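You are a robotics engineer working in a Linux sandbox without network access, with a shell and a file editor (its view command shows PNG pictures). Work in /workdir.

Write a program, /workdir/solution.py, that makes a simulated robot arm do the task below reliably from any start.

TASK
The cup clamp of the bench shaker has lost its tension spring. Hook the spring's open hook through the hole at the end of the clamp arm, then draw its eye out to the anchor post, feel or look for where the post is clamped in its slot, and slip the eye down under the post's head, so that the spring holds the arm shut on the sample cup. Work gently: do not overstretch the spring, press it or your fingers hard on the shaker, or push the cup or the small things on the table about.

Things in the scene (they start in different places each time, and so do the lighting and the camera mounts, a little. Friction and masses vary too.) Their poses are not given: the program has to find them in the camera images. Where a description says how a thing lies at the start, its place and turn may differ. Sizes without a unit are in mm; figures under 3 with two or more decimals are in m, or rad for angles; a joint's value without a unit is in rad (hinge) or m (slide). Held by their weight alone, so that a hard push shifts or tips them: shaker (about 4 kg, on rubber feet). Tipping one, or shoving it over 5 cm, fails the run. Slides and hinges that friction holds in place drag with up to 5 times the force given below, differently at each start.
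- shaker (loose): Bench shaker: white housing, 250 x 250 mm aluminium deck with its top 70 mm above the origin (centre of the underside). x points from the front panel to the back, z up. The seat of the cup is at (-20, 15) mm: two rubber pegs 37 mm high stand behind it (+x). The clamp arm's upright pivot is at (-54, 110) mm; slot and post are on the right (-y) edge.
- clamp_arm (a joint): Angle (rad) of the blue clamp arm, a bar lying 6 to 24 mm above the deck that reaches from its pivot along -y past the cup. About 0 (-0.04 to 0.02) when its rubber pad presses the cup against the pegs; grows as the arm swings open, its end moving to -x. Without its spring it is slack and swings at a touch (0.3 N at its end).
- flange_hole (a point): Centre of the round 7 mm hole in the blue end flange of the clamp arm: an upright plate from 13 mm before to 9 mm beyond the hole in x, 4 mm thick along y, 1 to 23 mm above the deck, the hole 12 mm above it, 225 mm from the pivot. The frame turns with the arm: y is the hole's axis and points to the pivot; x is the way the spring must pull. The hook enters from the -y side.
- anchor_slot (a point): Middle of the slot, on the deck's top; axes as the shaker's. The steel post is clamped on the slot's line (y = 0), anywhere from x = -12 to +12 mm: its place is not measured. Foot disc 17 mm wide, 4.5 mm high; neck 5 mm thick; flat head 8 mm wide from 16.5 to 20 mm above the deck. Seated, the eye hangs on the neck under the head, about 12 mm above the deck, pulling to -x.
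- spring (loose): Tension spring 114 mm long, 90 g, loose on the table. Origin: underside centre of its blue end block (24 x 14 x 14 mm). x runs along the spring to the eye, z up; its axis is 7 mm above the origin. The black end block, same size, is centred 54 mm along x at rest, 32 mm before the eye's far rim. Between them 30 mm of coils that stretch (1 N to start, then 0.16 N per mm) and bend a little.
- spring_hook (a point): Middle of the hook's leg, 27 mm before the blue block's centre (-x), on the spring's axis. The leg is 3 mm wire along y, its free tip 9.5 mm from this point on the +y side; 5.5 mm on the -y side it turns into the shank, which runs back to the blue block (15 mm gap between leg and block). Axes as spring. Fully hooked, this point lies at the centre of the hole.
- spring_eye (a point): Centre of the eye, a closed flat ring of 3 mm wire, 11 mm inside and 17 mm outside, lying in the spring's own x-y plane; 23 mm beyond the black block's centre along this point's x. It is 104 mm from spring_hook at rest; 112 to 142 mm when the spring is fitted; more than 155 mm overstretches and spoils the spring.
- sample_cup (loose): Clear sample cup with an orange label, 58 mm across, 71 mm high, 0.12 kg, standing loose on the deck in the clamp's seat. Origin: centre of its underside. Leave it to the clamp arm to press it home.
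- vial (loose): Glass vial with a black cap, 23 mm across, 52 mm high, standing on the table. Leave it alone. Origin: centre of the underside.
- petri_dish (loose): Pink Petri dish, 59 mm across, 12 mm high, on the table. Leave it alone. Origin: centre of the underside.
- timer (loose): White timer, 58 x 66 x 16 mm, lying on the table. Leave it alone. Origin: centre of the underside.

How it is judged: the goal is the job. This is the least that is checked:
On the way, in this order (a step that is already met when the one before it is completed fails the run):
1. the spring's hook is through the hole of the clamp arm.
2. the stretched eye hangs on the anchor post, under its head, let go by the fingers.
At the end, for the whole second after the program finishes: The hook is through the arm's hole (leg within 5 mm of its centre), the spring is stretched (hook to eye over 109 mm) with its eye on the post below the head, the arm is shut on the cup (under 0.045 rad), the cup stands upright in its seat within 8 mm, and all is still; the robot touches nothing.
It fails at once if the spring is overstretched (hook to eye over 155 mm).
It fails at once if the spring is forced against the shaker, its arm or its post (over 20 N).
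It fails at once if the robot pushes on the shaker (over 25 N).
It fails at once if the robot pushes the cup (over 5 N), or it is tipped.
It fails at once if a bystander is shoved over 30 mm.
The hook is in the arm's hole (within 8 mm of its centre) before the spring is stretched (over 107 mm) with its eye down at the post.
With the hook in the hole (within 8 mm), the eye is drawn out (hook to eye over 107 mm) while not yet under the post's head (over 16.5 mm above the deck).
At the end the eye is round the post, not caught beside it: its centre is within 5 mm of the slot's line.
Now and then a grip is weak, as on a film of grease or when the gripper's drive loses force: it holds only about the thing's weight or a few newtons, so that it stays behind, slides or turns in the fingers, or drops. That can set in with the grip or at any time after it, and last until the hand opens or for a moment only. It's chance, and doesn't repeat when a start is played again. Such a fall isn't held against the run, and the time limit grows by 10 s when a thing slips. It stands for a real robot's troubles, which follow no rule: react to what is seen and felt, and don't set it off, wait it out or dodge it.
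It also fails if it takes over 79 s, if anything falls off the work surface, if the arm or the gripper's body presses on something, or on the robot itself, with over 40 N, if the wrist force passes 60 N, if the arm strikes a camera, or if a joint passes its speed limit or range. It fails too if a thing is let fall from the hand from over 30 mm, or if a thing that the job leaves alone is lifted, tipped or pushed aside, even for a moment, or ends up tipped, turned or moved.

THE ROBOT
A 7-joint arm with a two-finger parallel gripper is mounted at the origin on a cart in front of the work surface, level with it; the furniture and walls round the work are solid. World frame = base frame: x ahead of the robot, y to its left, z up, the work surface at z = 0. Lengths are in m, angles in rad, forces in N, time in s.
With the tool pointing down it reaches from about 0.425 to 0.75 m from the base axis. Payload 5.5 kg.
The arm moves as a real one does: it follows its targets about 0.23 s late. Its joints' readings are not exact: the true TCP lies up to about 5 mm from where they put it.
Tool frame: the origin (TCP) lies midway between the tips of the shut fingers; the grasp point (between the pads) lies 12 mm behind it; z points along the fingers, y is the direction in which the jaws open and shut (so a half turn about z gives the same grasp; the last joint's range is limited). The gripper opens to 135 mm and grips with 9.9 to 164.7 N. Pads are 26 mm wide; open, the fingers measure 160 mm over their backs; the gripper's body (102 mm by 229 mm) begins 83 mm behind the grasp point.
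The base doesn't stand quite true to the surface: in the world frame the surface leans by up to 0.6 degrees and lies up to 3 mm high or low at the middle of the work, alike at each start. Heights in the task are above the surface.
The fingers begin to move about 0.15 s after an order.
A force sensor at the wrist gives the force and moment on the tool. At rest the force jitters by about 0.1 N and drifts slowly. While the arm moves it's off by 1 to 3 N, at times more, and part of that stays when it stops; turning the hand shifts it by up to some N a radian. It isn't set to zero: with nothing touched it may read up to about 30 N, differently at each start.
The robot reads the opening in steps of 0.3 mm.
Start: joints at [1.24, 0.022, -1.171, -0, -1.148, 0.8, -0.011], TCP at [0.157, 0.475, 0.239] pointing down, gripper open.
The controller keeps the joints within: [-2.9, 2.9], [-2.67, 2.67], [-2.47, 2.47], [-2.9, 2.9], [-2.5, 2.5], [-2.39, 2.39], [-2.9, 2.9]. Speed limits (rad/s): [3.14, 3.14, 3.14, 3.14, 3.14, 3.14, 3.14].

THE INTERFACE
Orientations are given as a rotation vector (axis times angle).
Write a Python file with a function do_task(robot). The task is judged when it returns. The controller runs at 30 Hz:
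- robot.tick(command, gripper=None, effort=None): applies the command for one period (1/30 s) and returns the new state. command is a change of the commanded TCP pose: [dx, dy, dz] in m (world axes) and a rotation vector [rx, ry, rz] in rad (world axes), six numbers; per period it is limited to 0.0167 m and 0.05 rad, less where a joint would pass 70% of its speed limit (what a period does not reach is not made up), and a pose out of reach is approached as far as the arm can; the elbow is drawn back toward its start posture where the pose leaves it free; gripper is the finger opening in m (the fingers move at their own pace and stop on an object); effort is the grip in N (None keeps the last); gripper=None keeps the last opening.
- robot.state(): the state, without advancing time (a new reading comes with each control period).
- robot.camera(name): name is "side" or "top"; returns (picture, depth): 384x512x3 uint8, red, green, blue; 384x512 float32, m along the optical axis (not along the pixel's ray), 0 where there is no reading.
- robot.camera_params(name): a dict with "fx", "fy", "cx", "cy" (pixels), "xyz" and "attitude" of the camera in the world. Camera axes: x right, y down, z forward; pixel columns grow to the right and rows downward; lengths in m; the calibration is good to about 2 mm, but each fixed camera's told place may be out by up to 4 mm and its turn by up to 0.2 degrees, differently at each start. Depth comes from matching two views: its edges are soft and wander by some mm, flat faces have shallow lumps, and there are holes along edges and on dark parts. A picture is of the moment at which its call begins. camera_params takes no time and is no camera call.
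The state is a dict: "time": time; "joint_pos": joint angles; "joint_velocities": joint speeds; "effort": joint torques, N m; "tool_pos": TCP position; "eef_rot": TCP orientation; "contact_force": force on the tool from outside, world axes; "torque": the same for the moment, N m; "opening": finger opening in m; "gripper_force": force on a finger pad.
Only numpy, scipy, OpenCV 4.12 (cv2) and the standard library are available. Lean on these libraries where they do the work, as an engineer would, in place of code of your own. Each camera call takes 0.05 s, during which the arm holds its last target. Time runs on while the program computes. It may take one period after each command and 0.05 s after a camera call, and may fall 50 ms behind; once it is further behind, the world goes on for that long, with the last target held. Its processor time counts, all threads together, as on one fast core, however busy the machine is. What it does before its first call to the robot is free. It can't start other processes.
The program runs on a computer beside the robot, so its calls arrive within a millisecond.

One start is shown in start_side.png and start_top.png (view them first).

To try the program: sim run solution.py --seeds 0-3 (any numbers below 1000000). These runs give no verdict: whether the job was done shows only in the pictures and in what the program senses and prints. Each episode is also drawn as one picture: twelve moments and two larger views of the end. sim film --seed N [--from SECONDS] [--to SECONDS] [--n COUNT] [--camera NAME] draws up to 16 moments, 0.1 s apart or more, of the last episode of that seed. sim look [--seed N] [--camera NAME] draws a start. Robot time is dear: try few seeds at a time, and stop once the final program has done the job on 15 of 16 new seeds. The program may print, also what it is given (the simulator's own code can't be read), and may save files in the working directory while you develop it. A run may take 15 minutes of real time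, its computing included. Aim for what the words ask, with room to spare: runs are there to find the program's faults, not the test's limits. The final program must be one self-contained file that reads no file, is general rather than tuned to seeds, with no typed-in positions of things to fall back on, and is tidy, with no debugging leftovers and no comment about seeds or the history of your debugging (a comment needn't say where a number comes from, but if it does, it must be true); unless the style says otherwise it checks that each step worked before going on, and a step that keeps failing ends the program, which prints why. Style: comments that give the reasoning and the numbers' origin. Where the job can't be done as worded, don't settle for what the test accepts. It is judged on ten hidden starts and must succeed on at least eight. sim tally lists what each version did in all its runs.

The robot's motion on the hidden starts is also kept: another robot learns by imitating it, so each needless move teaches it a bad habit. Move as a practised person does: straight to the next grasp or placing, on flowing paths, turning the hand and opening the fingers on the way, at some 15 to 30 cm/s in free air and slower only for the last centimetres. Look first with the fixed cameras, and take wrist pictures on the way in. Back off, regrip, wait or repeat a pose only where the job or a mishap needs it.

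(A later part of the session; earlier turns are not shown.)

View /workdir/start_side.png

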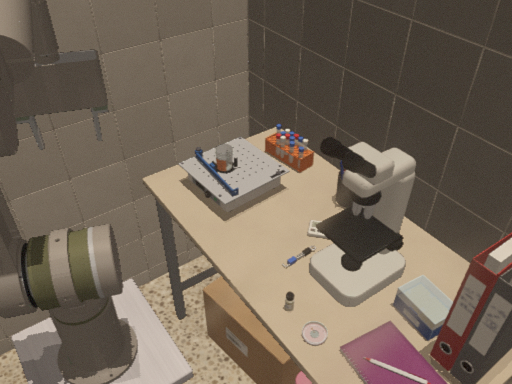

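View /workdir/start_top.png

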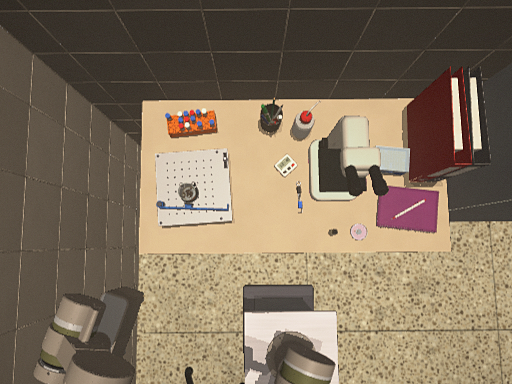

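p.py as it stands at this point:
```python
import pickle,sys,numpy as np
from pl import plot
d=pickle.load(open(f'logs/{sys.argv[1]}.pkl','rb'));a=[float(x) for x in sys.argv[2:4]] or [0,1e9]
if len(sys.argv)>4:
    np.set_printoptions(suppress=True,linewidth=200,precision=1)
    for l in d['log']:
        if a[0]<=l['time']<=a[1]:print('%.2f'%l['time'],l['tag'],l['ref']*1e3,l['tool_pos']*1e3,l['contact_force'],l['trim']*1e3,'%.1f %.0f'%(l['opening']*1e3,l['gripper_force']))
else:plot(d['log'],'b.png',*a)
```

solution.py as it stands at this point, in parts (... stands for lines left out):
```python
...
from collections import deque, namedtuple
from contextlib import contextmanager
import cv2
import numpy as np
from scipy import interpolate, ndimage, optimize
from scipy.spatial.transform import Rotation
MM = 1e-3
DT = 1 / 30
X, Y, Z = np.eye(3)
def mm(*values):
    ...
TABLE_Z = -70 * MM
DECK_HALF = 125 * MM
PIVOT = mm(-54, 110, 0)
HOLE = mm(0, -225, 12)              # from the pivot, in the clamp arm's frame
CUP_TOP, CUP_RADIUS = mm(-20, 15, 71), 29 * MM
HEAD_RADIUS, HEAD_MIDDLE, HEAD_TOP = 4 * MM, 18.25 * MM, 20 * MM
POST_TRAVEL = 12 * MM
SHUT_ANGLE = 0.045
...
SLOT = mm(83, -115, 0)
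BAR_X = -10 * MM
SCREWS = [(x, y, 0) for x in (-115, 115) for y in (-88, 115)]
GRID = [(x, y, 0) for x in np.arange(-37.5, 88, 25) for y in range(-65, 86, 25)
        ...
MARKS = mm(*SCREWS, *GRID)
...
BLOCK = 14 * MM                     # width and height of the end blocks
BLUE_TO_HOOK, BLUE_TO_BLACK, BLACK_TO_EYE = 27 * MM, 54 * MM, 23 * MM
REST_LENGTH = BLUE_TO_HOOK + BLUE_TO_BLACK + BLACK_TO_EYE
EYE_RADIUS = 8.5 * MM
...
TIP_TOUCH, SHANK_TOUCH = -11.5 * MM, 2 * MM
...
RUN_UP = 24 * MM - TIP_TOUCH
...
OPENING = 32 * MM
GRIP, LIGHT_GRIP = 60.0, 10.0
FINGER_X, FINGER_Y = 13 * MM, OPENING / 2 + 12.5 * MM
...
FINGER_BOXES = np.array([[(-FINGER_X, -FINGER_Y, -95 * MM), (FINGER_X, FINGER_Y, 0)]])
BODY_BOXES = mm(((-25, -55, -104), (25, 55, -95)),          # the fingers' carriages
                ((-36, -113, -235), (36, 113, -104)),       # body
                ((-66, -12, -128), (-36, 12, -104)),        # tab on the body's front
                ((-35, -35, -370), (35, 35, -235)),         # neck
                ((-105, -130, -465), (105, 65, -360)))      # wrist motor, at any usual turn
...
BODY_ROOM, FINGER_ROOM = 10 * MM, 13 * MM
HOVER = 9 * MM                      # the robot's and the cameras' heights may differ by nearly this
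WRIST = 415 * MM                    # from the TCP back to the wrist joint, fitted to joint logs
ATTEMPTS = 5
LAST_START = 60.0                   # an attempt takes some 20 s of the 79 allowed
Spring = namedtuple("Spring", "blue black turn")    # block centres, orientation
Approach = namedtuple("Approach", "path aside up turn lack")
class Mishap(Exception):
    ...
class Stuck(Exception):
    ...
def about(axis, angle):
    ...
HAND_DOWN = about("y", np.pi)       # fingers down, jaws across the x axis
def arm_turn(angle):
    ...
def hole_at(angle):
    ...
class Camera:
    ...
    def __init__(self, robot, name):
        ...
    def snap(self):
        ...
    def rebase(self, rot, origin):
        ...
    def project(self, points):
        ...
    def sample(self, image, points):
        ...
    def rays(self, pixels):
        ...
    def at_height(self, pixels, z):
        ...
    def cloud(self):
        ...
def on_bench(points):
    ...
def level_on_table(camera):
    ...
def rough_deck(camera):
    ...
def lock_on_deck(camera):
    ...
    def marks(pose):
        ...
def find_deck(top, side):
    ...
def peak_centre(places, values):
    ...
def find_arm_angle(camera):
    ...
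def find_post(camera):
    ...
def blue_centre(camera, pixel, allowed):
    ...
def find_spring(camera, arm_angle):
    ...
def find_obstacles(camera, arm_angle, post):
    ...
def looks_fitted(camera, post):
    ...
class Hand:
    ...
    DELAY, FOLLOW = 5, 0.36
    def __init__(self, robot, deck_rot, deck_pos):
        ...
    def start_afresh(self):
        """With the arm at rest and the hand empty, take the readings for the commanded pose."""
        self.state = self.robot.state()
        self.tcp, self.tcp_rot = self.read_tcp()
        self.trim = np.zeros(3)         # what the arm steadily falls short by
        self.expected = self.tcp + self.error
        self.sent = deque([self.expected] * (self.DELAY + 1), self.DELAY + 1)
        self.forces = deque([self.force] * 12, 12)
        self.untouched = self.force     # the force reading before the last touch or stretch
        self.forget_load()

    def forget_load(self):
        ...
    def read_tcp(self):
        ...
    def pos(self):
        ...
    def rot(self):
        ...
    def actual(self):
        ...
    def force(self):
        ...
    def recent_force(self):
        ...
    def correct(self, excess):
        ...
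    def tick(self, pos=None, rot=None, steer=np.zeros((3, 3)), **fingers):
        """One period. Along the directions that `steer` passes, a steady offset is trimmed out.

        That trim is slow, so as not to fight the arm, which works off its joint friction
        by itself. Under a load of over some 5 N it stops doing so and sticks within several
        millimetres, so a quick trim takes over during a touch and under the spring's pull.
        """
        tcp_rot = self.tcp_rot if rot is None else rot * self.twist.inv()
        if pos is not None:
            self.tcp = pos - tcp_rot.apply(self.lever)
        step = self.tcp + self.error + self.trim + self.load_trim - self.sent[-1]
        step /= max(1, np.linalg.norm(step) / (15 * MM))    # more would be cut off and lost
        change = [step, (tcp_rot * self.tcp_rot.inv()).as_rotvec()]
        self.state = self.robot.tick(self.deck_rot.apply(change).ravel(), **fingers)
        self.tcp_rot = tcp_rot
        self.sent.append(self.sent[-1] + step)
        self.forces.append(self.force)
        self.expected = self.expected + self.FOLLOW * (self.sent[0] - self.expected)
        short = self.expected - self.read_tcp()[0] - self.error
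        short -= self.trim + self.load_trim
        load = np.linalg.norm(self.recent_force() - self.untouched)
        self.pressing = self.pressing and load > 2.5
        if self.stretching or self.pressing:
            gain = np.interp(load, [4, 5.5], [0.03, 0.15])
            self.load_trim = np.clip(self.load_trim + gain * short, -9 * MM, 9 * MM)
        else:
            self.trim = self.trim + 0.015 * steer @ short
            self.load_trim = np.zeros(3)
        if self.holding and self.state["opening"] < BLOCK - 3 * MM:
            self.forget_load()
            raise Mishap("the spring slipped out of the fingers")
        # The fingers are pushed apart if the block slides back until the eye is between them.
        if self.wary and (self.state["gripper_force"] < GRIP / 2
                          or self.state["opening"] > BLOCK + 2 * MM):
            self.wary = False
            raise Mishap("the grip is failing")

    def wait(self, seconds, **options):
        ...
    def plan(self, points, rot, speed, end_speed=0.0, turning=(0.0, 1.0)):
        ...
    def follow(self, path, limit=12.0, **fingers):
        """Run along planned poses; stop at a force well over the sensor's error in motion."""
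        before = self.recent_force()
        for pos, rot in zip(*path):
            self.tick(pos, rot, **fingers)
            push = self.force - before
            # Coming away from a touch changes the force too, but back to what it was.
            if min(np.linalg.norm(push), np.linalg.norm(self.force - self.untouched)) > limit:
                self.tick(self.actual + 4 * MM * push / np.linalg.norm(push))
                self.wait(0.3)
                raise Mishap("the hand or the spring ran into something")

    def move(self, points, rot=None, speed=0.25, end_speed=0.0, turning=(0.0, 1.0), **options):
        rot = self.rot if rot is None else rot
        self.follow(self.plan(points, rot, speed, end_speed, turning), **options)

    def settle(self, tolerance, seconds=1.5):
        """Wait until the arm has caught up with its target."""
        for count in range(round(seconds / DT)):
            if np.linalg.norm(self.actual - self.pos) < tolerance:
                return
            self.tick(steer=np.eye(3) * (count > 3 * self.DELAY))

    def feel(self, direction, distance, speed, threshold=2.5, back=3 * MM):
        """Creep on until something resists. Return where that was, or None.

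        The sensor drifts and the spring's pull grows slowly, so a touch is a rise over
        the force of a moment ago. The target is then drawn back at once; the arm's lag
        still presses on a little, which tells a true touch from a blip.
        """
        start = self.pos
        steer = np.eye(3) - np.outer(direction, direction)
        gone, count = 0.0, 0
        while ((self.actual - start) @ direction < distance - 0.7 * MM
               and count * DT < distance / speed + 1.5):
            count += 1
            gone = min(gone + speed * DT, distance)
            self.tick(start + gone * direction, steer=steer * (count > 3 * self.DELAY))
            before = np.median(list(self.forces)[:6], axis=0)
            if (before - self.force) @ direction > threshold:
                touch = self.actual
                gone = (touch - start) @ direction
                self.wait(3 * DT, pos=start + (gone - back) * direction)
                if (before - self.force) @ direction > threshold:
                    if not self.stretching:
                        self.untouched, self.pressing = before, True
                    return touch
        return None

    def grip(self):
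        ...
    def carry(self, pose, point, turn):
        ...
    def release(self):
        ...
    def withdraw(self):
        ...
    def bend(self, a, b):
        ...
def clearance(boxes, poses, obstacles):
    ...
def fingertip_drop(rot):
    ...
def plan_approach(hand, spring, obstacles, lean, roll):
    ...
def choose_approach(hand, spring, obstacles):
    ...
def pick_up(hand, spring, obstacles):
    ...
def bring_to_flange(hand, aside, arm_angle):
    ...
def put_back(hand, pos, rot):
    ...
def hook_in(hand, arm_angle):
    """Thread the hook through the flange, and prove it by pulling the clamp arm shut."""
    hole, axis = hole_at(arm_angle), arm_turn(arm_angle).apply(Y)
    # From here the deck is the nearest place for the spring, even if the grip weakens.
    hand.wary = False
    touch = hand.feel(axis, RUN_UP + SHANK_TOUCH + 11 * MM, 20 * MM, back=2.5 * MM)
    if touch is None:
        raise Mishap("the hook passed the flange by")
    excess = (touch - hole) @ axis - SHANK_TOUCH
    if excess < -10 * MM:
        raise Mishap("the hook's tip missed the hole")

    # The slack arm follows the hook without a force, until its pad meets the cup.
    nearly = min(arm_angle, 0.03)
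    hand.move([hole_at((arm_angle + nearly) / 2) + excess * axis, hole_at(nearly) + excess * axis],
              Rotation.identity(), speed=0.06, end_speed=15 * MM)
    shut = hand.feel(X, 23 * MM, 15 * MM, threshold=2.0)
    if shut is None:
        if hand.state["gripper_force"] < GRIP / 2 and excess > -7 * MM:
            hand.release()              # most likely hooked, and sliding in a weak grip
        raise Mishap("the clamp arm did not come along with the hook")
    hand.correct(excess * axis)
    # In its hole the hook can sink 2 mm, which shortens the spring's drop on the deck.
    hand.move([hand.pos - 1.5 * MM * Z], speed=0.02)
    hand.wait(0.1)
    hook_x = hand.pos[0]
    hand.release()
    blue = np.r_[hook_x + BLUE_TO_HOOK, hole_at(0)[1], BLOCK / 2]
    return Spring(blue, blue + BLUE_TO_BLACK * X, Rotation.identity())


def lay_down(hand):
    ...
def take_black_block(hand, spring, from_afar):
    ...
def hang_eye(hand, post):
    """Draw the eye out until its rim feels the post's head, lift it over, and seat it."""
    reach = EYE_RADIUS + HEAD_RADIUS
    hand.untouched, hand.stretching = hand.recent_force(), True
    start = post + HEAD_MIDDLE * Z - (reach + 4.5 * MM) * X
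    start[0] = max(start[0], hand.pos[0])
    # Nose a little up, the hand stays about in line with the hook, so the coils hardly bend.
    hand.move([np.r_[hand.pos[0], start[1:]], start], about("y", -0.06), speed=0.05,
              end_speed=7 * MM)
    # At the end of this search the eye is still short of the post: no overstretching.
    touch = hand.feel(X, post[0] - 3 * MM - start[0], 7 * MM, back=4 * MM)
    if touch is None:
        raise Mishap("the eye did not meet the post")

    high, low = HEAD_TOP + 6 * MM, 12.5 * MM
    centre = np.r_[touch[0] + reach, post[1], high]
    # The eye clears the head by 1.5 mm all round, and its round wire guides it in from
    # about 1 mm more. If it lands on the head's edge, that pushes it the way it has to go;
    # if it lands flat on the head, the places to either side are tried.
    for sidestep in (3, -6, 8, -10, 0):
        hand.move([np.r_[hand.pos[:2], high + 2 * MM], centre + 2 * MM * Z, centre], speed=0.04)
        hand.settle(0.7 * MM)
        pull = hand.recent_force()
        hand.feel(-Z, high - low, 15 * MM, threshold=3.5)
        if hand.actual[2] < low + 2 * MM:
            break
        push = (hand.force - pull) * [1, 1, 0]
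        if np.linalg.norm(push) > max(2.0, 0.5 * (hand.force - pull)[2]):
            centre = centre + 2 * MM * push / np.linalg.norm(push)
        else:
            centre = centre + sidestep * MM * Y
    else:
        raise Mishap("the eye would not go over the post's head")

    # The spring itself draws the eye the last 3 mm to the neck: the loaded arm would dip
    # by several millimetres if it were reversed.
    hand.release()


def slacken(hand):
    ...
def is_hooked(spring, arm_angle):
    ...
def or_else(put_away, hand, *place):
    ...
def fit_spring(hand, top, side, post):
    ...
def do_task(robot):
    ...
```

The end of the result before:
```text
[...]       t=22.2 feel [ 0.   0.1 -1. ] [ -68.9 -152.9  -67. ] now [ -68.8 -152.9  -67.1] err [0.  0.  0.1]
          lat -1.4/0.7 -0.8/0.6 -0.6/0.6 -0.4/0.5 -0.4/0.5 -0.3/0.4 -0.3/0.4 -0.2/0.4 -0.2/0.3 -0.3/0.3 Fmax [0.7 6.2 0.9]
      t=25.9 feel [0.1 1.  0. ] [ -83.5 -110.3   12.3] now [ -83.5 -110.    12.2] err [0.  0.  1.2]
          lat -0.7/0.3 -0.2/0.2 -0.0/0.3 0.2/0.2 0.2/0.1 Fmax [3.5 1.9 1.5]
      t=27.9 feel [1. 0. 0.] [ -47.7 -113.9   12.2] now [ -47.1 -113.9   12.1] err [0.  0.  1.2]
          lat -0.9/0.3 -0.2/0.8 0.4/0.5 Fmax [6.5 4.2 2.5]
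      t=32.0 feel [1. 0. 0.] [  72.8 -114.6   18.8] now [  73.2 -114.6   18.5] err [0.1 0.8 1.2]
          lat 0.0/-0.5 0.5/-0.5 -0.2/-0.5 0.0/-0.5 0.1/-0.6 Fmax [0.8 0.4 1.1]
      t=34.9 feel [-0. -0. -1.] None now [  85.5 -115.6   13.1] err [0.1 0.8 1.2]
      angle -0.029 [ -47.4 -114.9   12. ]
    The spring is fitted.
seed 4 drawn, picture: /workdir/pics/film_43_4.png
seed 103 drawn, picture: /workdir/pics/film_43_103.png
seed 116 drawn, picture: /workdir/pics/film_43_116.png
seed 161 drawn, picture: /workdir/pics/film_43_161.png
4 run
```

```bash
cd /workdir; python3 p.py 065482 7.5 9.9 t; python3 p.py 941680 7.5 10.4 t | awk 'NR%3==0'
```

```text
7.51 feel [ -55.  -147.3  -68. ] [ -53.5 -148.5  -61.5] [-0.1 -9.8  4.2] [-1.6  0.  -0.2] 32.0 5
7.54 feel [ -54.9 -147.2  -68.3] [ -53.4 -148.5  -61.7] [-0.6 -9.6  4.3] [-1.6  0.  -0.2] 32.0 5
7.58 feel [ -54.8 -147.2  -68.5] [ -53.4 -148.5  -61.9] [-0.5 -9.6  4.3] [-1.6  0.1 -0.2] 32.0 5
7.61 feel [ -54.8 -147.1  -68.8] [ -53.4 -148.4  -62.2] [ -1.1 -10.    6.8] [-1.7  0.1 -0.2] 32.0 6
7.64 feel [ -55.9 -147.8  -63.6] [ -53.3 -148.4  -62.3] [ -2.3 -10.3   9.7] [-1.7  0.1 -0.2] 32.0 7
7.67 feel [ -55.9 -147.8  -63.6] [ -53.3 -148.4  -62.4] [ -2.5 -10.8  10.5] [-1.7  0.1 -0.2] 32.0 8
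7.71 feel [ -55.9 -147.8  -63.6] [ -53.3 -148.4  -62.4] [ -2.6 -10.7  10.2] [-1.7  0.1 -0.2] 32.0 8
7.74 pick_up [ -55.9 -147.8  -63.7] [ -53.3 -148.4  -62.6] [ -2.6 -10.5  10.1] [-1.9  0.2 -1.1] 32.0 8
7.78 pick_up [ -55.9 -147.8  -63.7] [ -53.3 -148.4  -62.6] [ -2.9 -10.5  10.2] [-2.1  0.4 -1.8] 32.0 8
7.81 pick_up [ -55.9 -147.8  -63.7] [ -53.3 -148.4  -62.6] [ -2.7 -10.5  10.3] [-2.3  0.5 -2.2] 32.0 8
7.84 grip [ -55.9 -147.8  -63.7] [ -53.3 -148.4  -62.6] [ -2.6 -10.5  10.1] [-2.5  0.5 -2.4] 32.0 8
7.88 grip [ -55.9 -147.8  -63.7] [ -53.3 -148.4  -62.6] [ -2.6 -10.4  10.2] [-2.8  0.6 -2.4] 32.0 8
7.91 grip [ -55.9 -147.8  -63.7] [ -53.3 -148.4  -62.6] [ -2.8 -10.7  10.3] [-3.   0.6 -2.4] 32.0 8
7.94 grip [ -55.9 -147.8  -63.7] [ -53.3 -148.4  -62.6] [ -2.8 -10.5  10.1] [-3.2  0.6 -2.4] 32.0 8
7.97 grip [ -55.9 -147.8  -63.7] [ -53.3 -148.4  -62.7] [ 1.5 -3.3  4.9] [-3.3  0.6 -2.4] 31.2 4
8.01 grip [ -55.9 -147.8  -63.7] [ -53.8 -148.2  -63.1] [-0.8 -3.2  4.2] [-3.4  0.6 -2.4] 27.7 3
8.04 grip [ -55.9 -147.8  -63.7] [ -54.3 -148.1  -63.5] [-0.5 -1.7  1.4] [-3.5  0.7 -2.3] 22.4 2
8.07 grip [ -55.9 -147.8  -63.7] [ -54.8 -147.9  -64. ] [ 0.1 -0.8 -0.5] [-3.5  0.6 -2.3] 16.5 1
8.11 grip [ -55.9 -147.8  -63.7] [ -54.9 -147.8  -64.2] [ 2.9 -1.  10. ] [-3.5  0.6 -2.2] 14.5 21
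8.14 grip [ -55.9 -147.8  -63.7] [ -54.9 -147.8  -64.1] [ 2.6 -2.   7. ] [-3.6  0.6 -2.1] 14.5 21
8.18 grip [ -55.9 -147.8  -63.7] [ -54.8 -147.8  -64.1] [ 1.7 -2.8  8.6] [-3.6  0.6 -2.1] 14.0 59
8.21 move [ -87.1 -134.   -62.1] [ -85.9 -133.6  -62.9] [ 1.9 -2.7  7.7] [-3.7  0.6 -2.1] 14.0 59
8.24 move [ -87.5 -134.7  -61.5] [ -85.9 -133.5  -62.9] [ 2.5 -2.7  6.6] [-3.8  0.6 -2.1] 14.0 59
8.28 move [ -88.  -135.8  -60.4] [ -85.9 -133.5  -62.9] [ 3.1 -2.2  4.8] [-3.9  0.6 -2. ] 14.0 59
8.31 move [ -88.8 -137.1  -58.9] [ -85.9 -133.5  -62.8] [ 3.4 -0.5  2.7] [-4.   0.6 -2. ] 14.0 58
8.34 move [ -89.6 -138.6  -56.9] [ -86.1 -133.5  -62.8] [ 2.   0.2 -0.3] [-4.   0.6 -2. ] 14.0 58
8.38 move [ -90.7 -140.1  -54.2] [ -86.7 -133.4  -62.7] [ 1.3  0.5 -2.3] [-4.   0.5 -2. ] 14.0 58
8.41 move [ -91.8 -141.7  -51. ] [ -87.9 -133.4  -62.6] [ 1.1  2.5 -4. ] [-3.8  0.4 -1.9] 14.0 58
8.44 move [ -88.2 -132.1  -66.3] [ -89.  -133.8  -62. ] [ 0.5  1.8 -4.7] [-3.6  0.3 -1.9] 13.7 58
8.47 move [ -88.2 -132.1  -66.3] [ -90.  -134.5  -61.1] [-0.2 -0.2 -2.7] [-3.3  0.2 -1.8] 13.7 58
8.51 move [ -88.2 -132.1  -66.3] [ -90.8 -134.9  -60.6] [ 0.6 -0.4 -1.7] [-3.  -0.  -1.7] 13.7 58
8.54 move [ -88.2 -132.1  -66.3] [ -91.4 -134.8  -61. ] [ 1.4  0.  -2.3] [-2.9 -0.4 -1.2] 13.7 58
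8.57 move [ -88.2 -132.1  -66.3] [ -92.5 -134.8  -62. ] [ 0.3  0.9 -3. ] [-2.7 -0.9 -0.3] 13.7 58
8.61 move [ -88.2 -132.1  -66.3] [ -93.3 -134.7  -62.8] [0.4 0.4 8.7] [-2.3 -1.1  0.2] 14.0 59
8.64 move [ -88.2 -132.1  -66.3] [ -93.2 -134.7  -62.9] [-4.7  2.  17.6] [-2.  -1.   0.1] 14.0 60
8.68 move [ -88.2 -132.1  -66.3] [ -93.2 -134.7  -62.9] [-4.5  2.  17.3] [-1.6 -0.7 -0.2] 14.0 60
8.71 move [ -88.2 -132.1  -66.3] [ -93.2 -134.8  -62.9] [-4.4  2.  17.4] [-1.1 -0.4 -0.6] 14.0 60
8.74 move [ -88.2 -132.1  -66.3] [ -93.2 -134.7  -62.9] [-4.5  2.1 17.9] [-0.8 -0.1 -1.1] 14.0 60
8.78 move [ -88.3 -132.2  -66.3] [ -93.1 -134.7  -62.8] [-8.5  2.2 18.6] [-0.4  0.2 -1.5] 14.0 60
8.81 move [ -88.3 -132.4  -66.2] [ -93.1 -134.6  -62.9] [-9.6  0.5 17.8] [-0.   0.4 -1.8] 14.0 60
8.84 move [ -88.4 -132.6  -66. ] [ -92.9 -134.6  -62.8] [-9.  -0.5 13.8] [ 0.3  0.5 -2.1] 14.0 59
8.88 move [ -88.5 -133.   -65.8] [ -92.8 -134.5  -62.9] [-14.2  -2.9  26.8] [ 0.6  0.7 -2.3] 14.0 61
8.91 move [ -95.5 -135.8  -60.3] [ -92.7 -134.4  -63. ] [-20.1  -6.5  42.5] [ 0.9  0.8 -2.5] 14.0 62
8.94 move [ -95.5 -135.8  -60.3] [ -92.7 -134.4  -63.1] [-21.3  -6.7  46.3] [ 1.2  1.  -2.7] 14.0 62
8.97 move [ -95.5 -135.8  -60.3] [ -92.7 -134.4  -63.1] [-21.4  -6.6  46.2] [ 1.6  1.1 -2.9] 14.0 62
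9.01 move [ -95.5 -135.8  -60.3] [ -92.7 -134.4  -63. ] [-21.5  -6.6  46.2] [ 1.9  1.3 -3.1] 14.0 62
9.04 move [ -95.5 -135.8  -60.3] [ -92.7 -134.4  -63. ] [-17.9  -5.4  29.7] [ 2.2  1.4 -3.3] 14.0 61
9.07 move [ -95.5 -135.8  -60.3] [ -92.6 -134.4  -62.9] [-7.7  0.5 17.6] [ 2.1  1.3 -3.2] 14.0 60
9.11 move [ -95.5 -135.8  -60.3] [ -92.6 -134.4  -62.8] [-4.  -0.  12.1] [ 1.9  1.2 -3. ] 14.0 59
9.14 move [ -95.5 -135.8  -60.3] [ -92.7 -134.4  -62.8] [-0.7 -0.3  8.6] [ 1.5  1.  -2.8] 14.0 59
9.18 move [ -95.5 -135.8  -60.3] [ -92.7 -134.4  -62.8] [ 2.1 -0.4  5.2] [ 1.2  0.9 -2.5] 14.0 59
9.21 move [ -95.5 -135.8  -60.3] [ -92.7 -134.4  -62.8] [ 3.6 -0.3  2.6] [ 0.9  0.7 -2.3] 14.0 58
9.24 release [ -64.5 -150.1  -61.7] [ -61.8 -148.5  -64.1] [ 3.  -0.1  1.1] [-1.7  0.1 -0.2] 14.0 58
9.28 release [ -64.5 -150.1  -61.7] [ -62.  -148.6  -64.1] [ 2.3  0.4 -0.9] [-1.7  0.1 -0.2] 14.0 58
9.31 release [ -64.5 -150.1  -61.7] [ -62.3 -148.5  -64. ] [ 1.6  0.4 -2.9] [-1.7  0.1 -0.2] 14.0 58
9.34 release [ -64.5 -150.1  -61.7] [ -63.  -148.5  -63.9] [ 1.3  1.3 -3.5] [-1.7  0.1 -0.2] 14.0 58
9.38 release [ -64.5 -150.1  -61.7] [ -63.8 -148.7  -63.7] [ 0.5  0.5 -2.7] [-1.7  0.1 -0.2] 14.7 0
9.41 release [ -64.5 -150.1  -61.7] [ -64.6 -148.8  -63.4] [ 1.   1.1 -2.3] [-1.7  0.1 -0.2] 18.3 0
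9.44 release [ -64.5 -150.1  -61.7] [ -65.2 -149.1  -63.2] [ 0.3  0.9 -1.8] [-1.7  0.1 -0.2] 23.4 0
9.47 release [ -64.5 -150.1  -61.7] [ -65.5 -149.2  -62.8] [ 0.5  1.7 -1.5] [-1.7  0.1 -0.2] 27.7 0
9.51 move [ -64.6 -150.1  -61.2] [ -65.7 -149.4  -62.5] [ 0.2  1.  -1.6] [-1.7  0.1 -0.2] 30.0 0
9.54 move [ -64.8 -150.2  -60.3] [ -65.8 -149.6  -62.3] [ 0.2  0.5 -1.7] [-1.7  0.1 -0.2] 31.0 0
9.57 move [ -65.1 -150.4  -59. ] [ -66.  -149.9  -62.1] [ 0.1  0.7 -2.3] [-1.7  0.1 -0.2] 31.5 0
9.61 move [ -65.5 -150.6  -57.2] [ -66.1 -150.   -61.8] [ 0.1  0.6 -2.6] [-1.7  0.1 -0.2] 31.8 0
9.64 move [ -66.  -150.9  -54.9] [ -66.2 -150.2  -61.5] [ 0.3  0.7 -2.7] [-1.7  0.1 -0.2] 32.0 0
9.68 move [ -66.6 -151.3  -52.2] [ -66.4 -150.4  -61.1] [ 0.4  1.1 -2.8] [-1.7  0.1 -0.2] 32.0 0
9.71 move [ -67.3 -151.7  -49. ] [ -66.5 -150.6  -60.5] [ 0.3  1.7 -2.8] [-1.7  0.1 -0.2] 32.0 0
9.74 move [ -68.1 -152.2  -45.4] [ -66.7 -150.8  -59.8] [ 1.1  1.5 -2.4] [-1.7  0.1 -0.2] 32.0 0
9.78 move [ -69.  -152.7  -41.3] [ -67.1 -151.1  -59. ] [ 0.9  1.  -2.5] [-1.7  0.1 -0.2] 32.0 0
9.81 move [ -70.  -153.3  -36.8] [ -67.6 -151.4  -58. ] [ 0.3  1.  -3. ] [-1.7  0.1 -0.2] 32.0 0
9.84 move [ -71.1 -154.   -31.8] [ -68.1 -151.7  -56.5] [ 1.1  0.7 -3.2] [-1.7  0.1 -0.2] 32.0 0
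9.88 move [ -72.3 -154.7  -26.3] [ -68.8 -152.1  -54.3] [ 0.9  0.4 -3.9] [-1.7  0.1 -0.2] 32.0 0
7.58 grip [ -11.1 -149.7  -63.5] [ -10.5 -149.5  -64.6] [-0.4 -2.2  4.4] [-0.4  0.3  0.3] 27.7 2
7.67 grip [ -11.1 -149.7  -63.5] [ -10.6 -149.5  -64.6] [-1.1  0.2  0.1] [-0.2  0.3  0. ] 14.0 20
7.78 move [ -45.4 -158.6  -62. ] [ -45.  -157.3  -63.4] [-1.   0.2 -0.2] [-0.2  0.3  0. ] 13.2 59
7.88 move [ -44.7 -162.4  -59.5] [ -45.  -157.2  -63.5] [-1.1  0.2 -0.3] [-0.2  0.3  0. ] 13.2 59
7.97 move [ -44.6 -168.4  -52.5] [ -45.  -157.4  -63.4] [-0.8  0.8 -1.3] [-0.2  0.3  0. ] 13.2 59
8.07 move [ -46.6 -174.3  -40. ] [ -45.4 -160.2  -61.6] [-1.4  0.2 -1.3] [-0.2  0.3  0. ] 13.2 59
8.18 move [ -51.  -178.6  -22.3] [ -47.8 -165.4  -54.6] [-1.8  0.1 -0.6] [-0.2  0.3  0. ] 13.2 59
8.28 move [ -57.  -180.8   -4.6] [ -48.6 -171.   -41.2] [-0.8 -0.4 -0.1] [-0.2  0.3  0. ] 13.2 59
8.38 move [ -62.8 -180.7    6. ] [ -51.6 -172.2  -24.6] [-1.3  2.9  0. ] [-0.2  0.3  0. ] 13.2 59
8.47 move [ -69.9 -178.4   12.7] [ -56. -174.  -10.] [-1.5 -0.5  0.1] [-0.2  0.3  0. ] 13.2 59
8.57 move [ -77.9 -173.6   13.9] [ -62.2 -175.5    0.8] [-0.6 -0.4 -0.4] [-0.2  0.3  0. ] 13.2 59
8.68 move [ -84.9 -166.7   12.9] [ -67.9 -173.5    9.6] [-1.6 -1.4  0.1] [-0.2  0.3  0. ] 13.2 59
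8.78 move [ -89.1 -157.8   12.2] [ -72.8 -169.1   15.4] [-2.5 -0.   0.8] [-0.2  0.3  0. ] 13.2 59
8.88 move [ -89.6 -150.4   12. ] [ -78.9 -163.1   16.7] [-2.4  0.5  0.7] [-0.2  0.3  0. ] 13.2 59
8.97 feel [ -89.3 -147.4   12. ] [ -82.7 -156.3   17.1] [-1.4  0.8 -0. ] [-0.2  0.3  0. ] 13.2 59
9.07 feel [ -89.  -145.4   12. ] [ -84.4 -150.3   17.5] [-1.4  0.9 -0.9] [-0.2  0.3  0. ] 13.2 59
9.18 feel [ -88.8 -143.5   12. ] [ -85.5 -146.5   17.8] [-1.2  0.9 -1. ] [-0.2  0.3  0. ] 13.2 59
9.28 feel [ -88.5 -141.5   12. ] [ -86.1 -144.7   18.1] [-2.1  0.4  0.4] [-0.2  0.3  0. ] 13.2 59
9.38 feel [ -88.2 -139.5   12. ] [ -87.4 -143.    16.6] [-1.7  0.5 -0.2] [-0.2  0.3  0. ] 13.2 59
9.47 feel [ -87.9 -137.5   12. ] [ -89.  -141.4   14.4] [-1.3  0.8 -0.5] [-0.2  0.3 -0. ] 13.2 59
9.57 feel [ -87.7 -135.5   12. ] [ -90.3 -140.    12.4] [-0.7  0.6 -0.5] [-0.1  0.3 -0. ] 13.2 59
9.68 feel [ -87.4 -133.6   12. ] [ -90.3 -138.1   11.1] [-0.8  0.4 -0.2] [-0.   0.3 -0. ] 13.2 59
9.78 feel [ -87.1 -131.6   12. ] [ -90.6 -136.3    9.7] [-1.   0.5 -0.7] [0.1 0.2 0.1] 13.2 59
9.88 feel [ -86.9 -129.6   12. ] [ -90.3 -134.4    9.6] [-0.9  0.4 -0.8] [0.2 0.2 0.2] 13.2 59
9.97 feel [ -86.6 -127.6   12. ] [ -88.7 -132.    10.7] [-1.3 -0.2 -0.1] [0.3 0.2 0.3] 13.2 59
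10.07 feel [ -86.3 -125.6   12. ] [ -87.6 -129.8   11.6] [-1.1  0.6 -0.4] [0.3 0.2 0.3] 13.2 59
10.18 feel [ -86.  -123.6   12. ] [ -86.9 -127.7   12.1] [-1.6  0.8 -0.3] [0.3 0.2 0.3] 13.2 59
10.28 feel [ -85.8 -121.7   12. ] [ -86.3 -125.7   12.4] [-0.7  0.2 -0.3] [0.3 0.2 0.3] 13.2 59
10.38 feel [ -86.6 -127.7   12. ] [ -86.4 -124.8   12.3] [-1.7 -4.2 -0.2] [0.3 0.2 0.3] 13.2 59
```

```bash
cd /workdir; python3 - <<'E'
s=open('solution.py').read()
def rep(a,b,n=1):
    global s
    assert s.count(a)==n,a
    s=s.replace(a,b)
def between(a,b,new):
    global s
    i=s.index(a);j=s.index(b);s=s[:i]+new+s[j:]
rep('''        self.untouched = self.force  ''','''        self.free = self.force          # the force reading when last in free air
        self.untouched = self.force  ''')
between("            push = self.force - before\n","    def move(self",'''            push = self.force - self.free
            # Coming away from a touch changes the force too, but back to what it was.
            if min(np.linalg.norm(push), np.linalg.norm(self.force - before)) > limit:
                self.wait(0.3, pos=self.actual + 4 * MM * push / np.linalg.norm(push))
                raise Mishap("the hand or the spring ran into something")
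        if np.linalg.norm(path[0][-1] - path[0][0]) > 80 * MM:
            self.free = self.recent_force()

''')
rep("self.trim = self.trim + 0.015 * steer @ short","self.trim = np.clip(self.trim + 0.015 * steer @ short, -0.8 * MM, 0.8 * MM)")
rep("threshold=2.5, back=3 * MM):","threshold=2.5, back=3 * MM, threading=False):")
rep('''        still presses on a little, which tells a true touch from a blip.
''','''        still presses on a little, which tells a true touch from a blip. When threading,
        the creep slows while joint friction holds the arm off the line.
''')
rep('''distance / speed + 1.5):
            count += 1
            gone = min(gone + speed * DT, distance)
''','''distance / speed + 2.5):
            count += 1
            astray = count > 2 * self.DELAY and np.linalg.norm(steer @ (self.actual - start)) > 1.5 * MM
            gone = min(gone + speed * DT * (0.4 if threading and astray else 1), distance)
''')
rep("20 * MM, back=2.5 * MM)","20 * MM, back=2.5 * MM, threading=True)")
rep("15 * MM, threshold=3.5)","15 * MM, threshold=3.5, threading=True)")
open('solution.py','w').write(s)
E
cat > inj2.py <<'E'
# fault injection: the fingers let go once, at a moment chosen by the start
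_t2=Hand.tick;_st={'n':0}
def _inj(self,*a,**k):
    mode=_st.setdefault('mode',MODES[int(abs(self.deck_pos[0])*1e3)%1 if len(MODES)==1 else _st['k']])
    if _st['n']==0 and self.holding:
        p=self.actual
        hit={'snap':self.stretching and p[2]>.024 and p[0]>.07,'carry':not self.stretching and p[2]>-.005,'weak':not self.stretching and p[2]>-.05,
             'runup':not self.stretching and p[2]>.005 and p[1]>-.132,'weakdraw':self.stretching and p[2]>.016}[mode]
        if hit:_st['n']=1;print('  inject',mode,self.state['time'],p*1e3)
    if 1<=_st['n']<=8:
        _st['n']+=1
        if mode.startswith('weak'):k=dict(k,effort=9.9)
        elif _st['n']<=4:k=dict(k,gripper=.02)
        elif self.holding:k=dict(k,gripper=0.)
    return _t2(self,*a,**k)
Hand.tick=_inj
E
for m in snap:40 carry:41 weak:42 runup:43 snap:44; do cat solution.py devtail.py inj2.py > x_${m#*:}.py; echo "MODES=['${m%:*}'];_st['k']=0" >> x_${m#*:}.py; sim run x_${m#*:}.py --seeds ${m#*:} 2>&1 | grep -v " lat " | cut -c1-200; done
```

```text
seed 40: ran (33.93 s, 0.1 s of it while the program computed)
  peaks (forces smoothed over 0.04 s; joint_speed as a share of its limit): {'wrist_N': 11.25, 'joint_speed': 0.16}
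  printed:
      log 051302
      post 93.4
      angle 0.146 [ -86.8 -112.6   12. ]
      spring [-123.8 -309.5  -63. ] [ -78.9 -339.5  -63. ] yaw -34
      roll/lean [0. 0.] lack 0.0 aside [0. 0. 0.]
      t=5.5 feel [-0. -0. -1.] [-120.4 -311.5  -69.6] now [-120.4 -311.5  -69.7] err [0. 0. 0.]
      t=9.9 feel [0.1 1.  0. ] [ -85.9 -105.1   12.2] now [ -86.9 -104.6   12. ] err [0.  0.  0.4]
      t=12.0 feel [1. 0. 0.] [ -45.7 -109.1   12.1] now [ -45.  -109.1   12. ] err [0.  0.  0.4]
      t=16.3 feel [1. 0. 0.] [  83.1 -112.    18.1] now [  83.2 -112.1   18. ] err [0.8 5.5 0.4]
      inject snap 17.0 [  85.6 -114.3   25.7]
    Attempt 1, at 17.3 s: the grip is failing; then the spring slipped out of the fingers.
      angle 0.024 [ -59.4 -114.9   12. ]
      spring [ -33.5 -114.5    7. ] [  20.5 -114.2    7. ] yaw 0
      t=28.4 feel [1. 0. 0.] [  81.2 -115.    18.6] now [  81.4 -115.    18.5] err [0.8 5.5 0.4]
      t=31.1 feel [-0. -0. -1.] None now [  93.7 -115.1   13.1] err [0.8 5.5 0.4]
      angle -0.039 [ -45.3 -114.8   12. ]
    The spring is fitted.
seed 40 drawn, picture: /workdir/pics/film_44_40.png
1 run
seed 41: ran (74.83 s, 0.45 s of it while the program computed)
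  peaks (forces smoothed over 0.04 s; joint_speed as a share of its limit): {'wrist_N': 12.08, 'joint_speed': 0.56}
  printed:
      log 942517
      post 79.1
      angle 0.155 [ -88.6 -112.3   12. ]
      spring [ -39.8 -176.2  -63. ] [  11.8 -160.3  -63. ] yaw 17
      roll/lean [-4.  0.] lack 6.1 aside [0. 0. 0.]
      t=5.3 feel [ 0.  -0.1 -1. ] [ -35.9 -174.9  -69.4] now [ -35.9 -174.9  -69.4] err [0. 0. 0.]
      inject carry 6.4833 [ -70.2 -181.3   -5. ]
    Attempt 1, at 6.8 s: the grip is failing; then the spring slipped out of the fingers.
      angle 0.155 [ -88.7 -112.3   12. ]
      spring [ -48.9 -139.2  -63. ] [   5.1 -139.8  -63. ] yaw -1
      roll/lean [ 16. -32.] lack 6.4 aside [ -0.1 -12.9   0. ]
      t=16.9 feel [ 0.  1. -0.] None now [ -51.9 -146.3  -32.5] err [ 0.   0.  -1.3]
      t=19.8 feel [ 0.5  0.2 -0.8] [ -35.2 -138.7  -57.2] now [ -34.4 -138.8  -57.5] err [ 0.   0.  -1.3]
      t=23.5 feel [0.2 1.  0. ] [ -89.2 -115.4   12.2] now [ -89.1 -115.2   12.2] err [ 0.  0. -3.]
      t=26.1 feel [1. 0. 0.] None now [ -39.1 -119.9   12. ] err [ 0.  0. -3.]
    Attempt 2, at 29.6 s: the clamp arm did not come along with the hook.
      angle 0.136 [ -84.4 -112.9   12. ]
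      spring [  5.2 -84.7   7. ] [ 59.2 -84.1   7. ] yaw 1
      roll/lean [-0.  0.] lack 0.0 aside [0. 0. 0.]
      t=38.8 feel [-0. -0. -1.] [  9.2 -84.9   2.7] now [  9.3 -84.8   2.7] err [ 0.  0. -3.]
      t=42.9 feel [0.1 1.  0. ] [ -85.  -117.7   12.1] now [ -85.1 -117.7   12.1] err [ 0.   0.  -0.3]
      t=45.5 feel [1. 0. 0.] None now [ -39.2 -121.4   12.1] err [ 0.   0.  -0.3]
    Attempt 3, at 49.0 s: the clamp arm did not come along with the hook.
      angle 0.092 [ -74.7 -114.    12. ]
      spring [  3.6 -83.2   7. ] [ 57.6 -82.9   7. ] yaw 0
      roll/lean [-0.  0.] lack 0.0 aside [0. 0. 0.]
      t=58.6 feel [-0. -0. -1.] [  7.6 -83.    0. ] now [  7.6 -83.    0. ] err [ 0.   0.  -0.3]
      t=62.7 feel [0.1 1.  0. ] [ -74.9 -119.1   12.1] now [ -75.3 -118.7   12.2] err [ 0.   0.  -0.3]
      t=65.2 feel [1. 0. 0.] None now [ -39.  -121.9   12.1] err [ 0.   0.  -0.3]
    Attempt 4, at 68.7 s: the clamp arm did not come along with the hook.
    Giving up: there is no time for another attempt.
seed 41 drawn, picture: /workdir/pics/film_45_41.png
1 run
seed 42: ran (69.08 s, 0.21 s of it while the program computed)
  peaks (forces smoothed over 0.04 s; joint_speed as a share of its limit): {'wrist_N': 21.86, 'joint_speed': 0.39}
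  printed:
      log 189675
      post 94.9
      angle 0.100 [ -76.4 -113.9   12. ]
      spring [ -11.  -193.2  -63. ] [  41.2 -179.4  -63. ] yaw 15
      roll/lean [0. 0.] lack 0.0 aside [0. 0. 0.]
      t=4.6 feel [-0. -0. -1.] [  -7.  -192.   -67.6] now [  -7.  -192.   -67.6] err [0. 0. 0.]
    Attempt 1, at 5.9 s: the grip is failing.
      angle 0.100 [ -76.4 -113.9   12. ]
      spring [ -10.9 -194.4  -63. ] [  41.2 -180.   -63. ] yaw 15
      roll/lean [  8. -32.] lack 0.0 aside [0. 0. 0.]
      t=15.8 feel [-0.   0.1 -1. ] [   0.8 -190.7  -61.6] now [   0.9 -190.6  -61.9] err [0.  0.  2.4]
      inject weak 16.725 [ -48.3 -201.8  -47. ]
    Attempt 2, at 18.0 s: the grip is failing.
      angle 0.100 [ -76.4 -113.9   12. ]
      spring [ -10.9 -196.7  -63. ] [  40.3 -179.5  -63. ] yaw 19
      roll/lean [0. 0.] lack 0.0 aside [0. 0. 0.]
      t=27.2 feel [-0. -0. -1.] [  -7.  -195.3  -67.6] now [  -7.  -195.3  -67.6] err [0. 0. 0.]
      t=31.7 feel [0.1 1.  0. ] [ -76.3 -111.3   12.2] now [ -76.5 -111.2   12.2] err [0.  0.  2.4]
      t=33.5 feel [1. 0. 0.] [ -49.9 -114.9   12.2] now [ -49.3 -114.9   12.1] err [0.  0.  2.4]
      t=36.9 feel [1. 0. 0.] [  74.8 -115.4   19.8] now [  76.1 -115.4   20. ] err [0.1 0.6 2.4]
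      t=39.6 feel [-0. -0. -1.] [  87.2 -114.9   21. ] now [  87.3 -114.9   20.4] err [0.1 0.6 2.4]
      t=42.3 feel [-0. -0. -1.] [  85.7 -112.3   21. ] now [  85.7 -112.3   20.7] err [0.1 0.6 2.4]
      t=45.5 feel [-0. -0. -1.] [  86.3 -118.2   21. ] now [  86.4 -118.2   20.4] err [0.1 0.6 2.4]
      t=47.8 feel [-0. -0. -1.] [  85.6 -110.3   20.6] now [  85.7 -110.3   20.1] err [0.1 0.6 2.4]
      t=51.1 feel [-0. -0. -1.] [  86.4 -120.2   20.9] now [  86.5 -120.3   20.3] err [0.1 0.6 2.4]
    Attempt 3, at 52.5 s: the eye would not go over the post's head.
      angle 0.006 [ -55.3 -115.    12. ]
      spring [ -29.8 -114.1    7. ] [  24.1 -113.     7. ] yaw 1
      t=63.4 feel [1. 0. 0.] [  82.6 -115.1   18.4] now [  82.8 -115.1   18.2] err [0.1 0.6 2.4]
      t=66.3 feel [-0. -0. -1.] None now [  95.1 -115.2   13.1] err [0.1 0.6 2.4]
      angle -0.025 [ -48.4 -114.9   12. ]
    The spring is fitted.
seed 42 drawn, picture: /workdir/pics/film_46_42.png
1 run
seed 43: ran (14.78 s, 0.1 s of it while the program computed)
  peaks (forces smoothed over 0.04 s; joint_speed as a share of its limit): {'wrist_N': 11.94, 'joint_speed': 0.34}
  printed:
      log 281466
      post 76.3
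      angle 0.135 [ -84.2 -113.    12. ]
      spring [-142.9 -275.4  -63. ] [ -89.  -272.9  -63. ] yaw 3
      roll/lean [ -0. -24.] lack 0.0 aside [0. 0. 0.]
      t=5.3 feel [-0. -0. -1.] [-132.7 -274.4  -66.5] now [-132.6 -274.3  -66.7] err [0. 0. 0.]
      inject runup 8.2667 [ -86.6 -131.4   12.4]
    Attempt 1, at 8.6 s: the spring slipped out of the fingers.
      angle 0.135 [ -84.2 -113.    12. ]
    Giving up: the spring is not in view.
seed 43 drawn, picture: /workdir/pics/film_47_43.png
1 run
seed 44: ran (60.73 s, 0.07 s of it while the program computed)
  peaks (forces smoothed over 0.04 s; joint_speed as a share of its limit): {'wrist_N': 15.37, 'joint_speed': 0.42}
  printed:
      log 056322
      post 92.3
      angle 0.100 [ -76.4 -113.9   12. ]
      spring [-113.1 -244.8  -63. ] [ -61.6 -260.8  -63. ] yaw -17
      roll/lean [  0. -24.] lack 0.0 aside [0. 0. 0.]
      t=5.3 feel [-0. -0. -1.] [-103.4 -247.   -65.6] now [-103.3 -247.   -65.8] err [0. 0. 0.]
    Attempt 1, at 6.7 s: the grip is failing.
      angle 0.100 [ -76.4 -113.9   12. ]
      spring [-115.7 -246.2  -63. ] [ -63.9 -261.2  -63. ] yaw -16
      roll/lean [  0. -24.] lack 0.0 aside [0. 0. 0.]
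      t=16.9 feel [-0. -0. -1.] [-106.  -248.1  -64.7] now [-105.9 -248.2  -64.8] err [ 0.   0.  -0.9]
      t=20.9 feel [0.1 1.  0. ] [ -75.8 -108.3   12.2] now [ -75.8 -108.1   12.1] err [ 0.   0.  -0.9]
      t=22.8 feel [1. 0. 0.] [ -46.3 -111.1   12.5] now [ -45.9 -111.1   12.3] err [ 0.   0.  -0.9]
      t=26.9 feel [1. 0. 0.] [  79.8 -115.8   18.8] now [  80.1 -115.7   18.5] err [ 0.4  3.6 -0.9]
      inject snap 27.525 [  82.2 -114.9   24.2]
    Attempt 2, at 27.9 s: the grip is failing; then the spring slipped out of the fingers.
      angle 0.012 [ -56.7 -115.    12. ]
      spring [ -30.3 -114.1    7. ] [  23.6 -112.4    7. ] yaw 2
      t=38.0 feel [1. 0. 0.] [  69.6 -113.9   19.6] now [  72.9 -114.2   21.9] err [ 0.4  3.6 -0.9]
      t=40.1 feel [-0. -0. -1.] [  82.5 -115.3   21. ] now [  82.5 -115.3   20.2] err [ 0.4  3.6 -0.9]
      t=43.2 feel [-0. -0. -1.] None now [  81.8 -112.    13.2] err [ 0.4  3.6 -0.9]
    Attempt 3, at 44.6 s: the spring does not look fitted.
      angle -0.005 [ -52.8 -115.    12. ]
      spring [ -27.6 -113.7    7. ] [  26.4 -112.6    7. ] yaw 1
      t=55.1 feel [1. 0. 0.] [  80.3 -115.4   18.1] now [  80.5 -115.4   18. ] err [ 0.4  3.6 -0.9]
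      t=57.9 feel [-0. -0. -1.] None now [  92.8 -115.2   13.1] err [ 0.4  3.6 -0.9]
      angle -0.033 [ -46.5 -114.9   12. ]
    The spring is fitted.
seed 44 drawn, picture: /workdir/pics/film_48_44.png
1 run
```

```bash
cd /workdir; python3 -c "
import pickle,cv2,numpy as np
o=[]
for n,k in(('281466',1),('942517',1),('942517',2),('942517',3)):
  d=pickle.load(open(f'logs/{n}.pkl','rb'));o.append(cv2.resize(d['top'][k][0][165:255,205:305],None,fx=5,fy=5,interpolation=cv2.INTER_CUBIC))
cv2.imwrite('a.png',np.hstack(o)[...,::-1])"; python3 p.py 189675 4.9 5.9 t | awk 'NR%2==0'; python3 p.py 189675 36.3 37 t
```

View /workdir/a.png

```text
4.96 _inj [  -7.1 -192.2  -68. ] [  -6.9 -191.7  -70. ] [-4.3 -2.5 11.8] [-0.2 -0.3  0.9] 16.5 6
5.03 _inj [  -7.1 -192.2  -68. ] [  -6.9 -191.7  -70. ] [-4.2 -2.9 12.1] [-0.3 -0.4  1.2] 14.0 25
5.09 _inj [ -37.4 -200.3  -60. ] [ -37.2 -199.8  -63. ] [-4.3 -3.6 11.9] [-0.3 -0.5  1.5] 13.5 62
5.16 _inj [ -37.4 -200.2  -57.1] [ -37.2 -199.8  -63. ] [-4.  -3.8 11.5] [-0.3 -0.5  1.8] 13.5 65
5.22 _inj [ -37.4 -200.2  -54.9] [ -37.2 -199.8  -63. ] [-3.7 -3.6 11.5] [-0.3 -0.6  2.1] 14.0 12
5.29 _inj [ -37.4 -200.2  -55.3] [ -37.2 -199.8  -63. ] [-3.9 -3.5 11.9] [-0.4 -0.7  2.5] 14.0 8
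5.36 _inj [ -37.4 -200.3  -56.2] [ -37.2 -199.8  -63. ] [-4.2 -3.7  3. ] [-0.4 -0.8  3.6] 14.0 4
5.42 _inj [ -37.4 -200.3  -57.4] [ -37.3 -199.8  -62.7] [-3.3 -3.5  0.3] [-0. -0.  0.] 14.0 5
5.49 _inj [ -37.4 -200.3  -58.4] [ -38.1 -199.9  -61.2] [-3.8 -3.6  0.7] [-0. -0.  0.] 14.0 6
5.56 _inj [ -37.4 -200.3  -58.9] [ -38.3 -199.9  -60. ] [-4.4 -4.2  0.5] [-0. -0.  0.] 14.0 6
5.62 _inj [ -37.4 -200.3  -58.9] [ -38.1 -199.8  -59.6] [-4.3 -3.8  0.5] [-0. -0.  0.] 14.0 6
5.69 _inj [ -37.4 -200.3  -58.9] [ -38.1 -199.9  -59.5] [-4.2 -3.8  0.1] [-0. -0.  0.] 14.0 6
5.76 _inj [ -37.4 -200.3  -58.9] [ -37.9 -199.8  -59.3] [-4.3 -3.9  0.3] [-0. -0.  0.] 14.0 6
5.83 _inj [ -37.4 -200.3  -58.9] [ -37.9 -199.8  -59.1] [-4.  -4.1  0.7] [-0. -0.  0.] 14.0 6
5.89 _inj [ -37.4 -200.3  -58.9] [ -37.7 -199.8  -59. ] [-4.1 -3.9  0.5] [-0. -0.  0.] 14.0 6
36.31 _inj [  65.9 -115.    17.5] [  53.1 -113.9   10.1] [-6.5 -4.3 -0.2] [-0.  -0.5 -0. ] 13.5 60
36.34 _inj [  67.5 -115.    17.7] [  53.4 -113.8   10.7] [-6.2 -3.1 -0.2] [ 0.1 -0.5  0.1] 13.5 60
36.38 _inj [  69.1 -115.    17.9] [  53.9 -114.1   11.7] [-7.3 -4.  -0.2] [ 0.2 -0.5  0.2] 13.5 60
36.41 _inj [  70.7 -115.    18. ] [  55.4 -114.5   12.9] [-6.8 -4.2 -0.3] [ 0.4 -0.6  0.2] 13.5 60
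36.44 _inj [  72.2 -115.    18.1] [  58.  -114.7   14.3] [-5.5 -3.5  0.1] [ 0.5 -0.6  0.3] 13.5 60
36.48 _inj [  73.5 -115.    18.2] [  60.8 -114.8   15.6] [-5.4 -3.3  1.3] [ 0.5 -0.6  0.3] 13.5 60
36.51 _inj [  74.7 -115.    18.2] [  63.4 -114.9   16.7] [-6.  -2.8  1. ] [ 0.5 -0.6  0.3] 13.5 60
36.54 _inj [  75.6 -115.    18.2] [  65.6 -115.    17.6] [-6.1 -2.1  0.7] [ 0.6 -0.6  0.2] 13.5 60
36.58 _inj [  76.5 -115.    18.2] [  67.5 -115.1   18.3] [-6.8 -2.1  0.3] [ 0.6 -0.6  0.2] 13.5 60
36.61 _inj [  77.1 -115.    18.2] [  69.  -115.2   18.6] [-7.5 -2.5 -0.1] [ 0.6 -0.5  0.2] 13.5 60
36.64 _inj [  77.6 -115.    18.2] [  70.4 -115.2   18.8] [-7.8 -2.4 -0.7] [ 0.6 -0.5  0.2] 13.5 60
36.67 _inj [  77.9 -115.    18.2] [  71.6 -115.3   19.1] [-7.1 -2.9 -0. ] [ 0.6 -0.5  0.1] 13.5 60
36.71 _inj [  78.1 -115.    18.2] [  72.6 -115.3   19.3] [-8.1 -2.8 -0.3] [ 0.6 -0.5  0.1] 13.5 60
36.74 _inj [  78.4 -115.    18.2] [  73.5 -115.3   19.5] [-7.6 -2.9  0.1] [ 0.6 -0.5  0. ] 13.5 60
36.77 _inj [  78.6 -115.    18.2] [  74.2 -115.4   19.6] [-8.3 -2.1  0.3] [ 0.7 -0.5 -0. ] 13.5 60
36.81 _inj [  78.8 -115.    18.2] [  74.8 -115.4   19.8] [-8.6 -1.9  0.5] [ 0.8 -0.5 -0.1] 13.5 60
36.84 _inj [  70.8 -115.    18.2] [  75.2 -115.3   19.9] [-8.6 -2.3 -0. ] [ 0.9 -0.5 -0.2] 13.5 60
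36.88 _inj [  70.8 -115.    18.2] [  75.6 -115.4   20. ] [-8.5 -2.4  0.3] [ 1.  -0.4 -0.3] 13.5 60
36.91 _inj [  70.8 -115.    18.2] [  76.1 -115.4   20. ] [-9.  -2.8  0.2] [ 1.1 -0.4 -0.5] 13.5 60
36.94 _inj [  70.8 -115.    18.4] [  76.6 -115.3   20.1] [-8.9 -2.5 -0.2] [ 1.2 -0.4 -0.6] 13.5 60
36.98 _inj [  70.8 -115.    18.6] [  77.3 -115.2   20.2] [-8.7 -2.5  0.1] [ 1.3 -0.4 -0.7] 13.5 60
```

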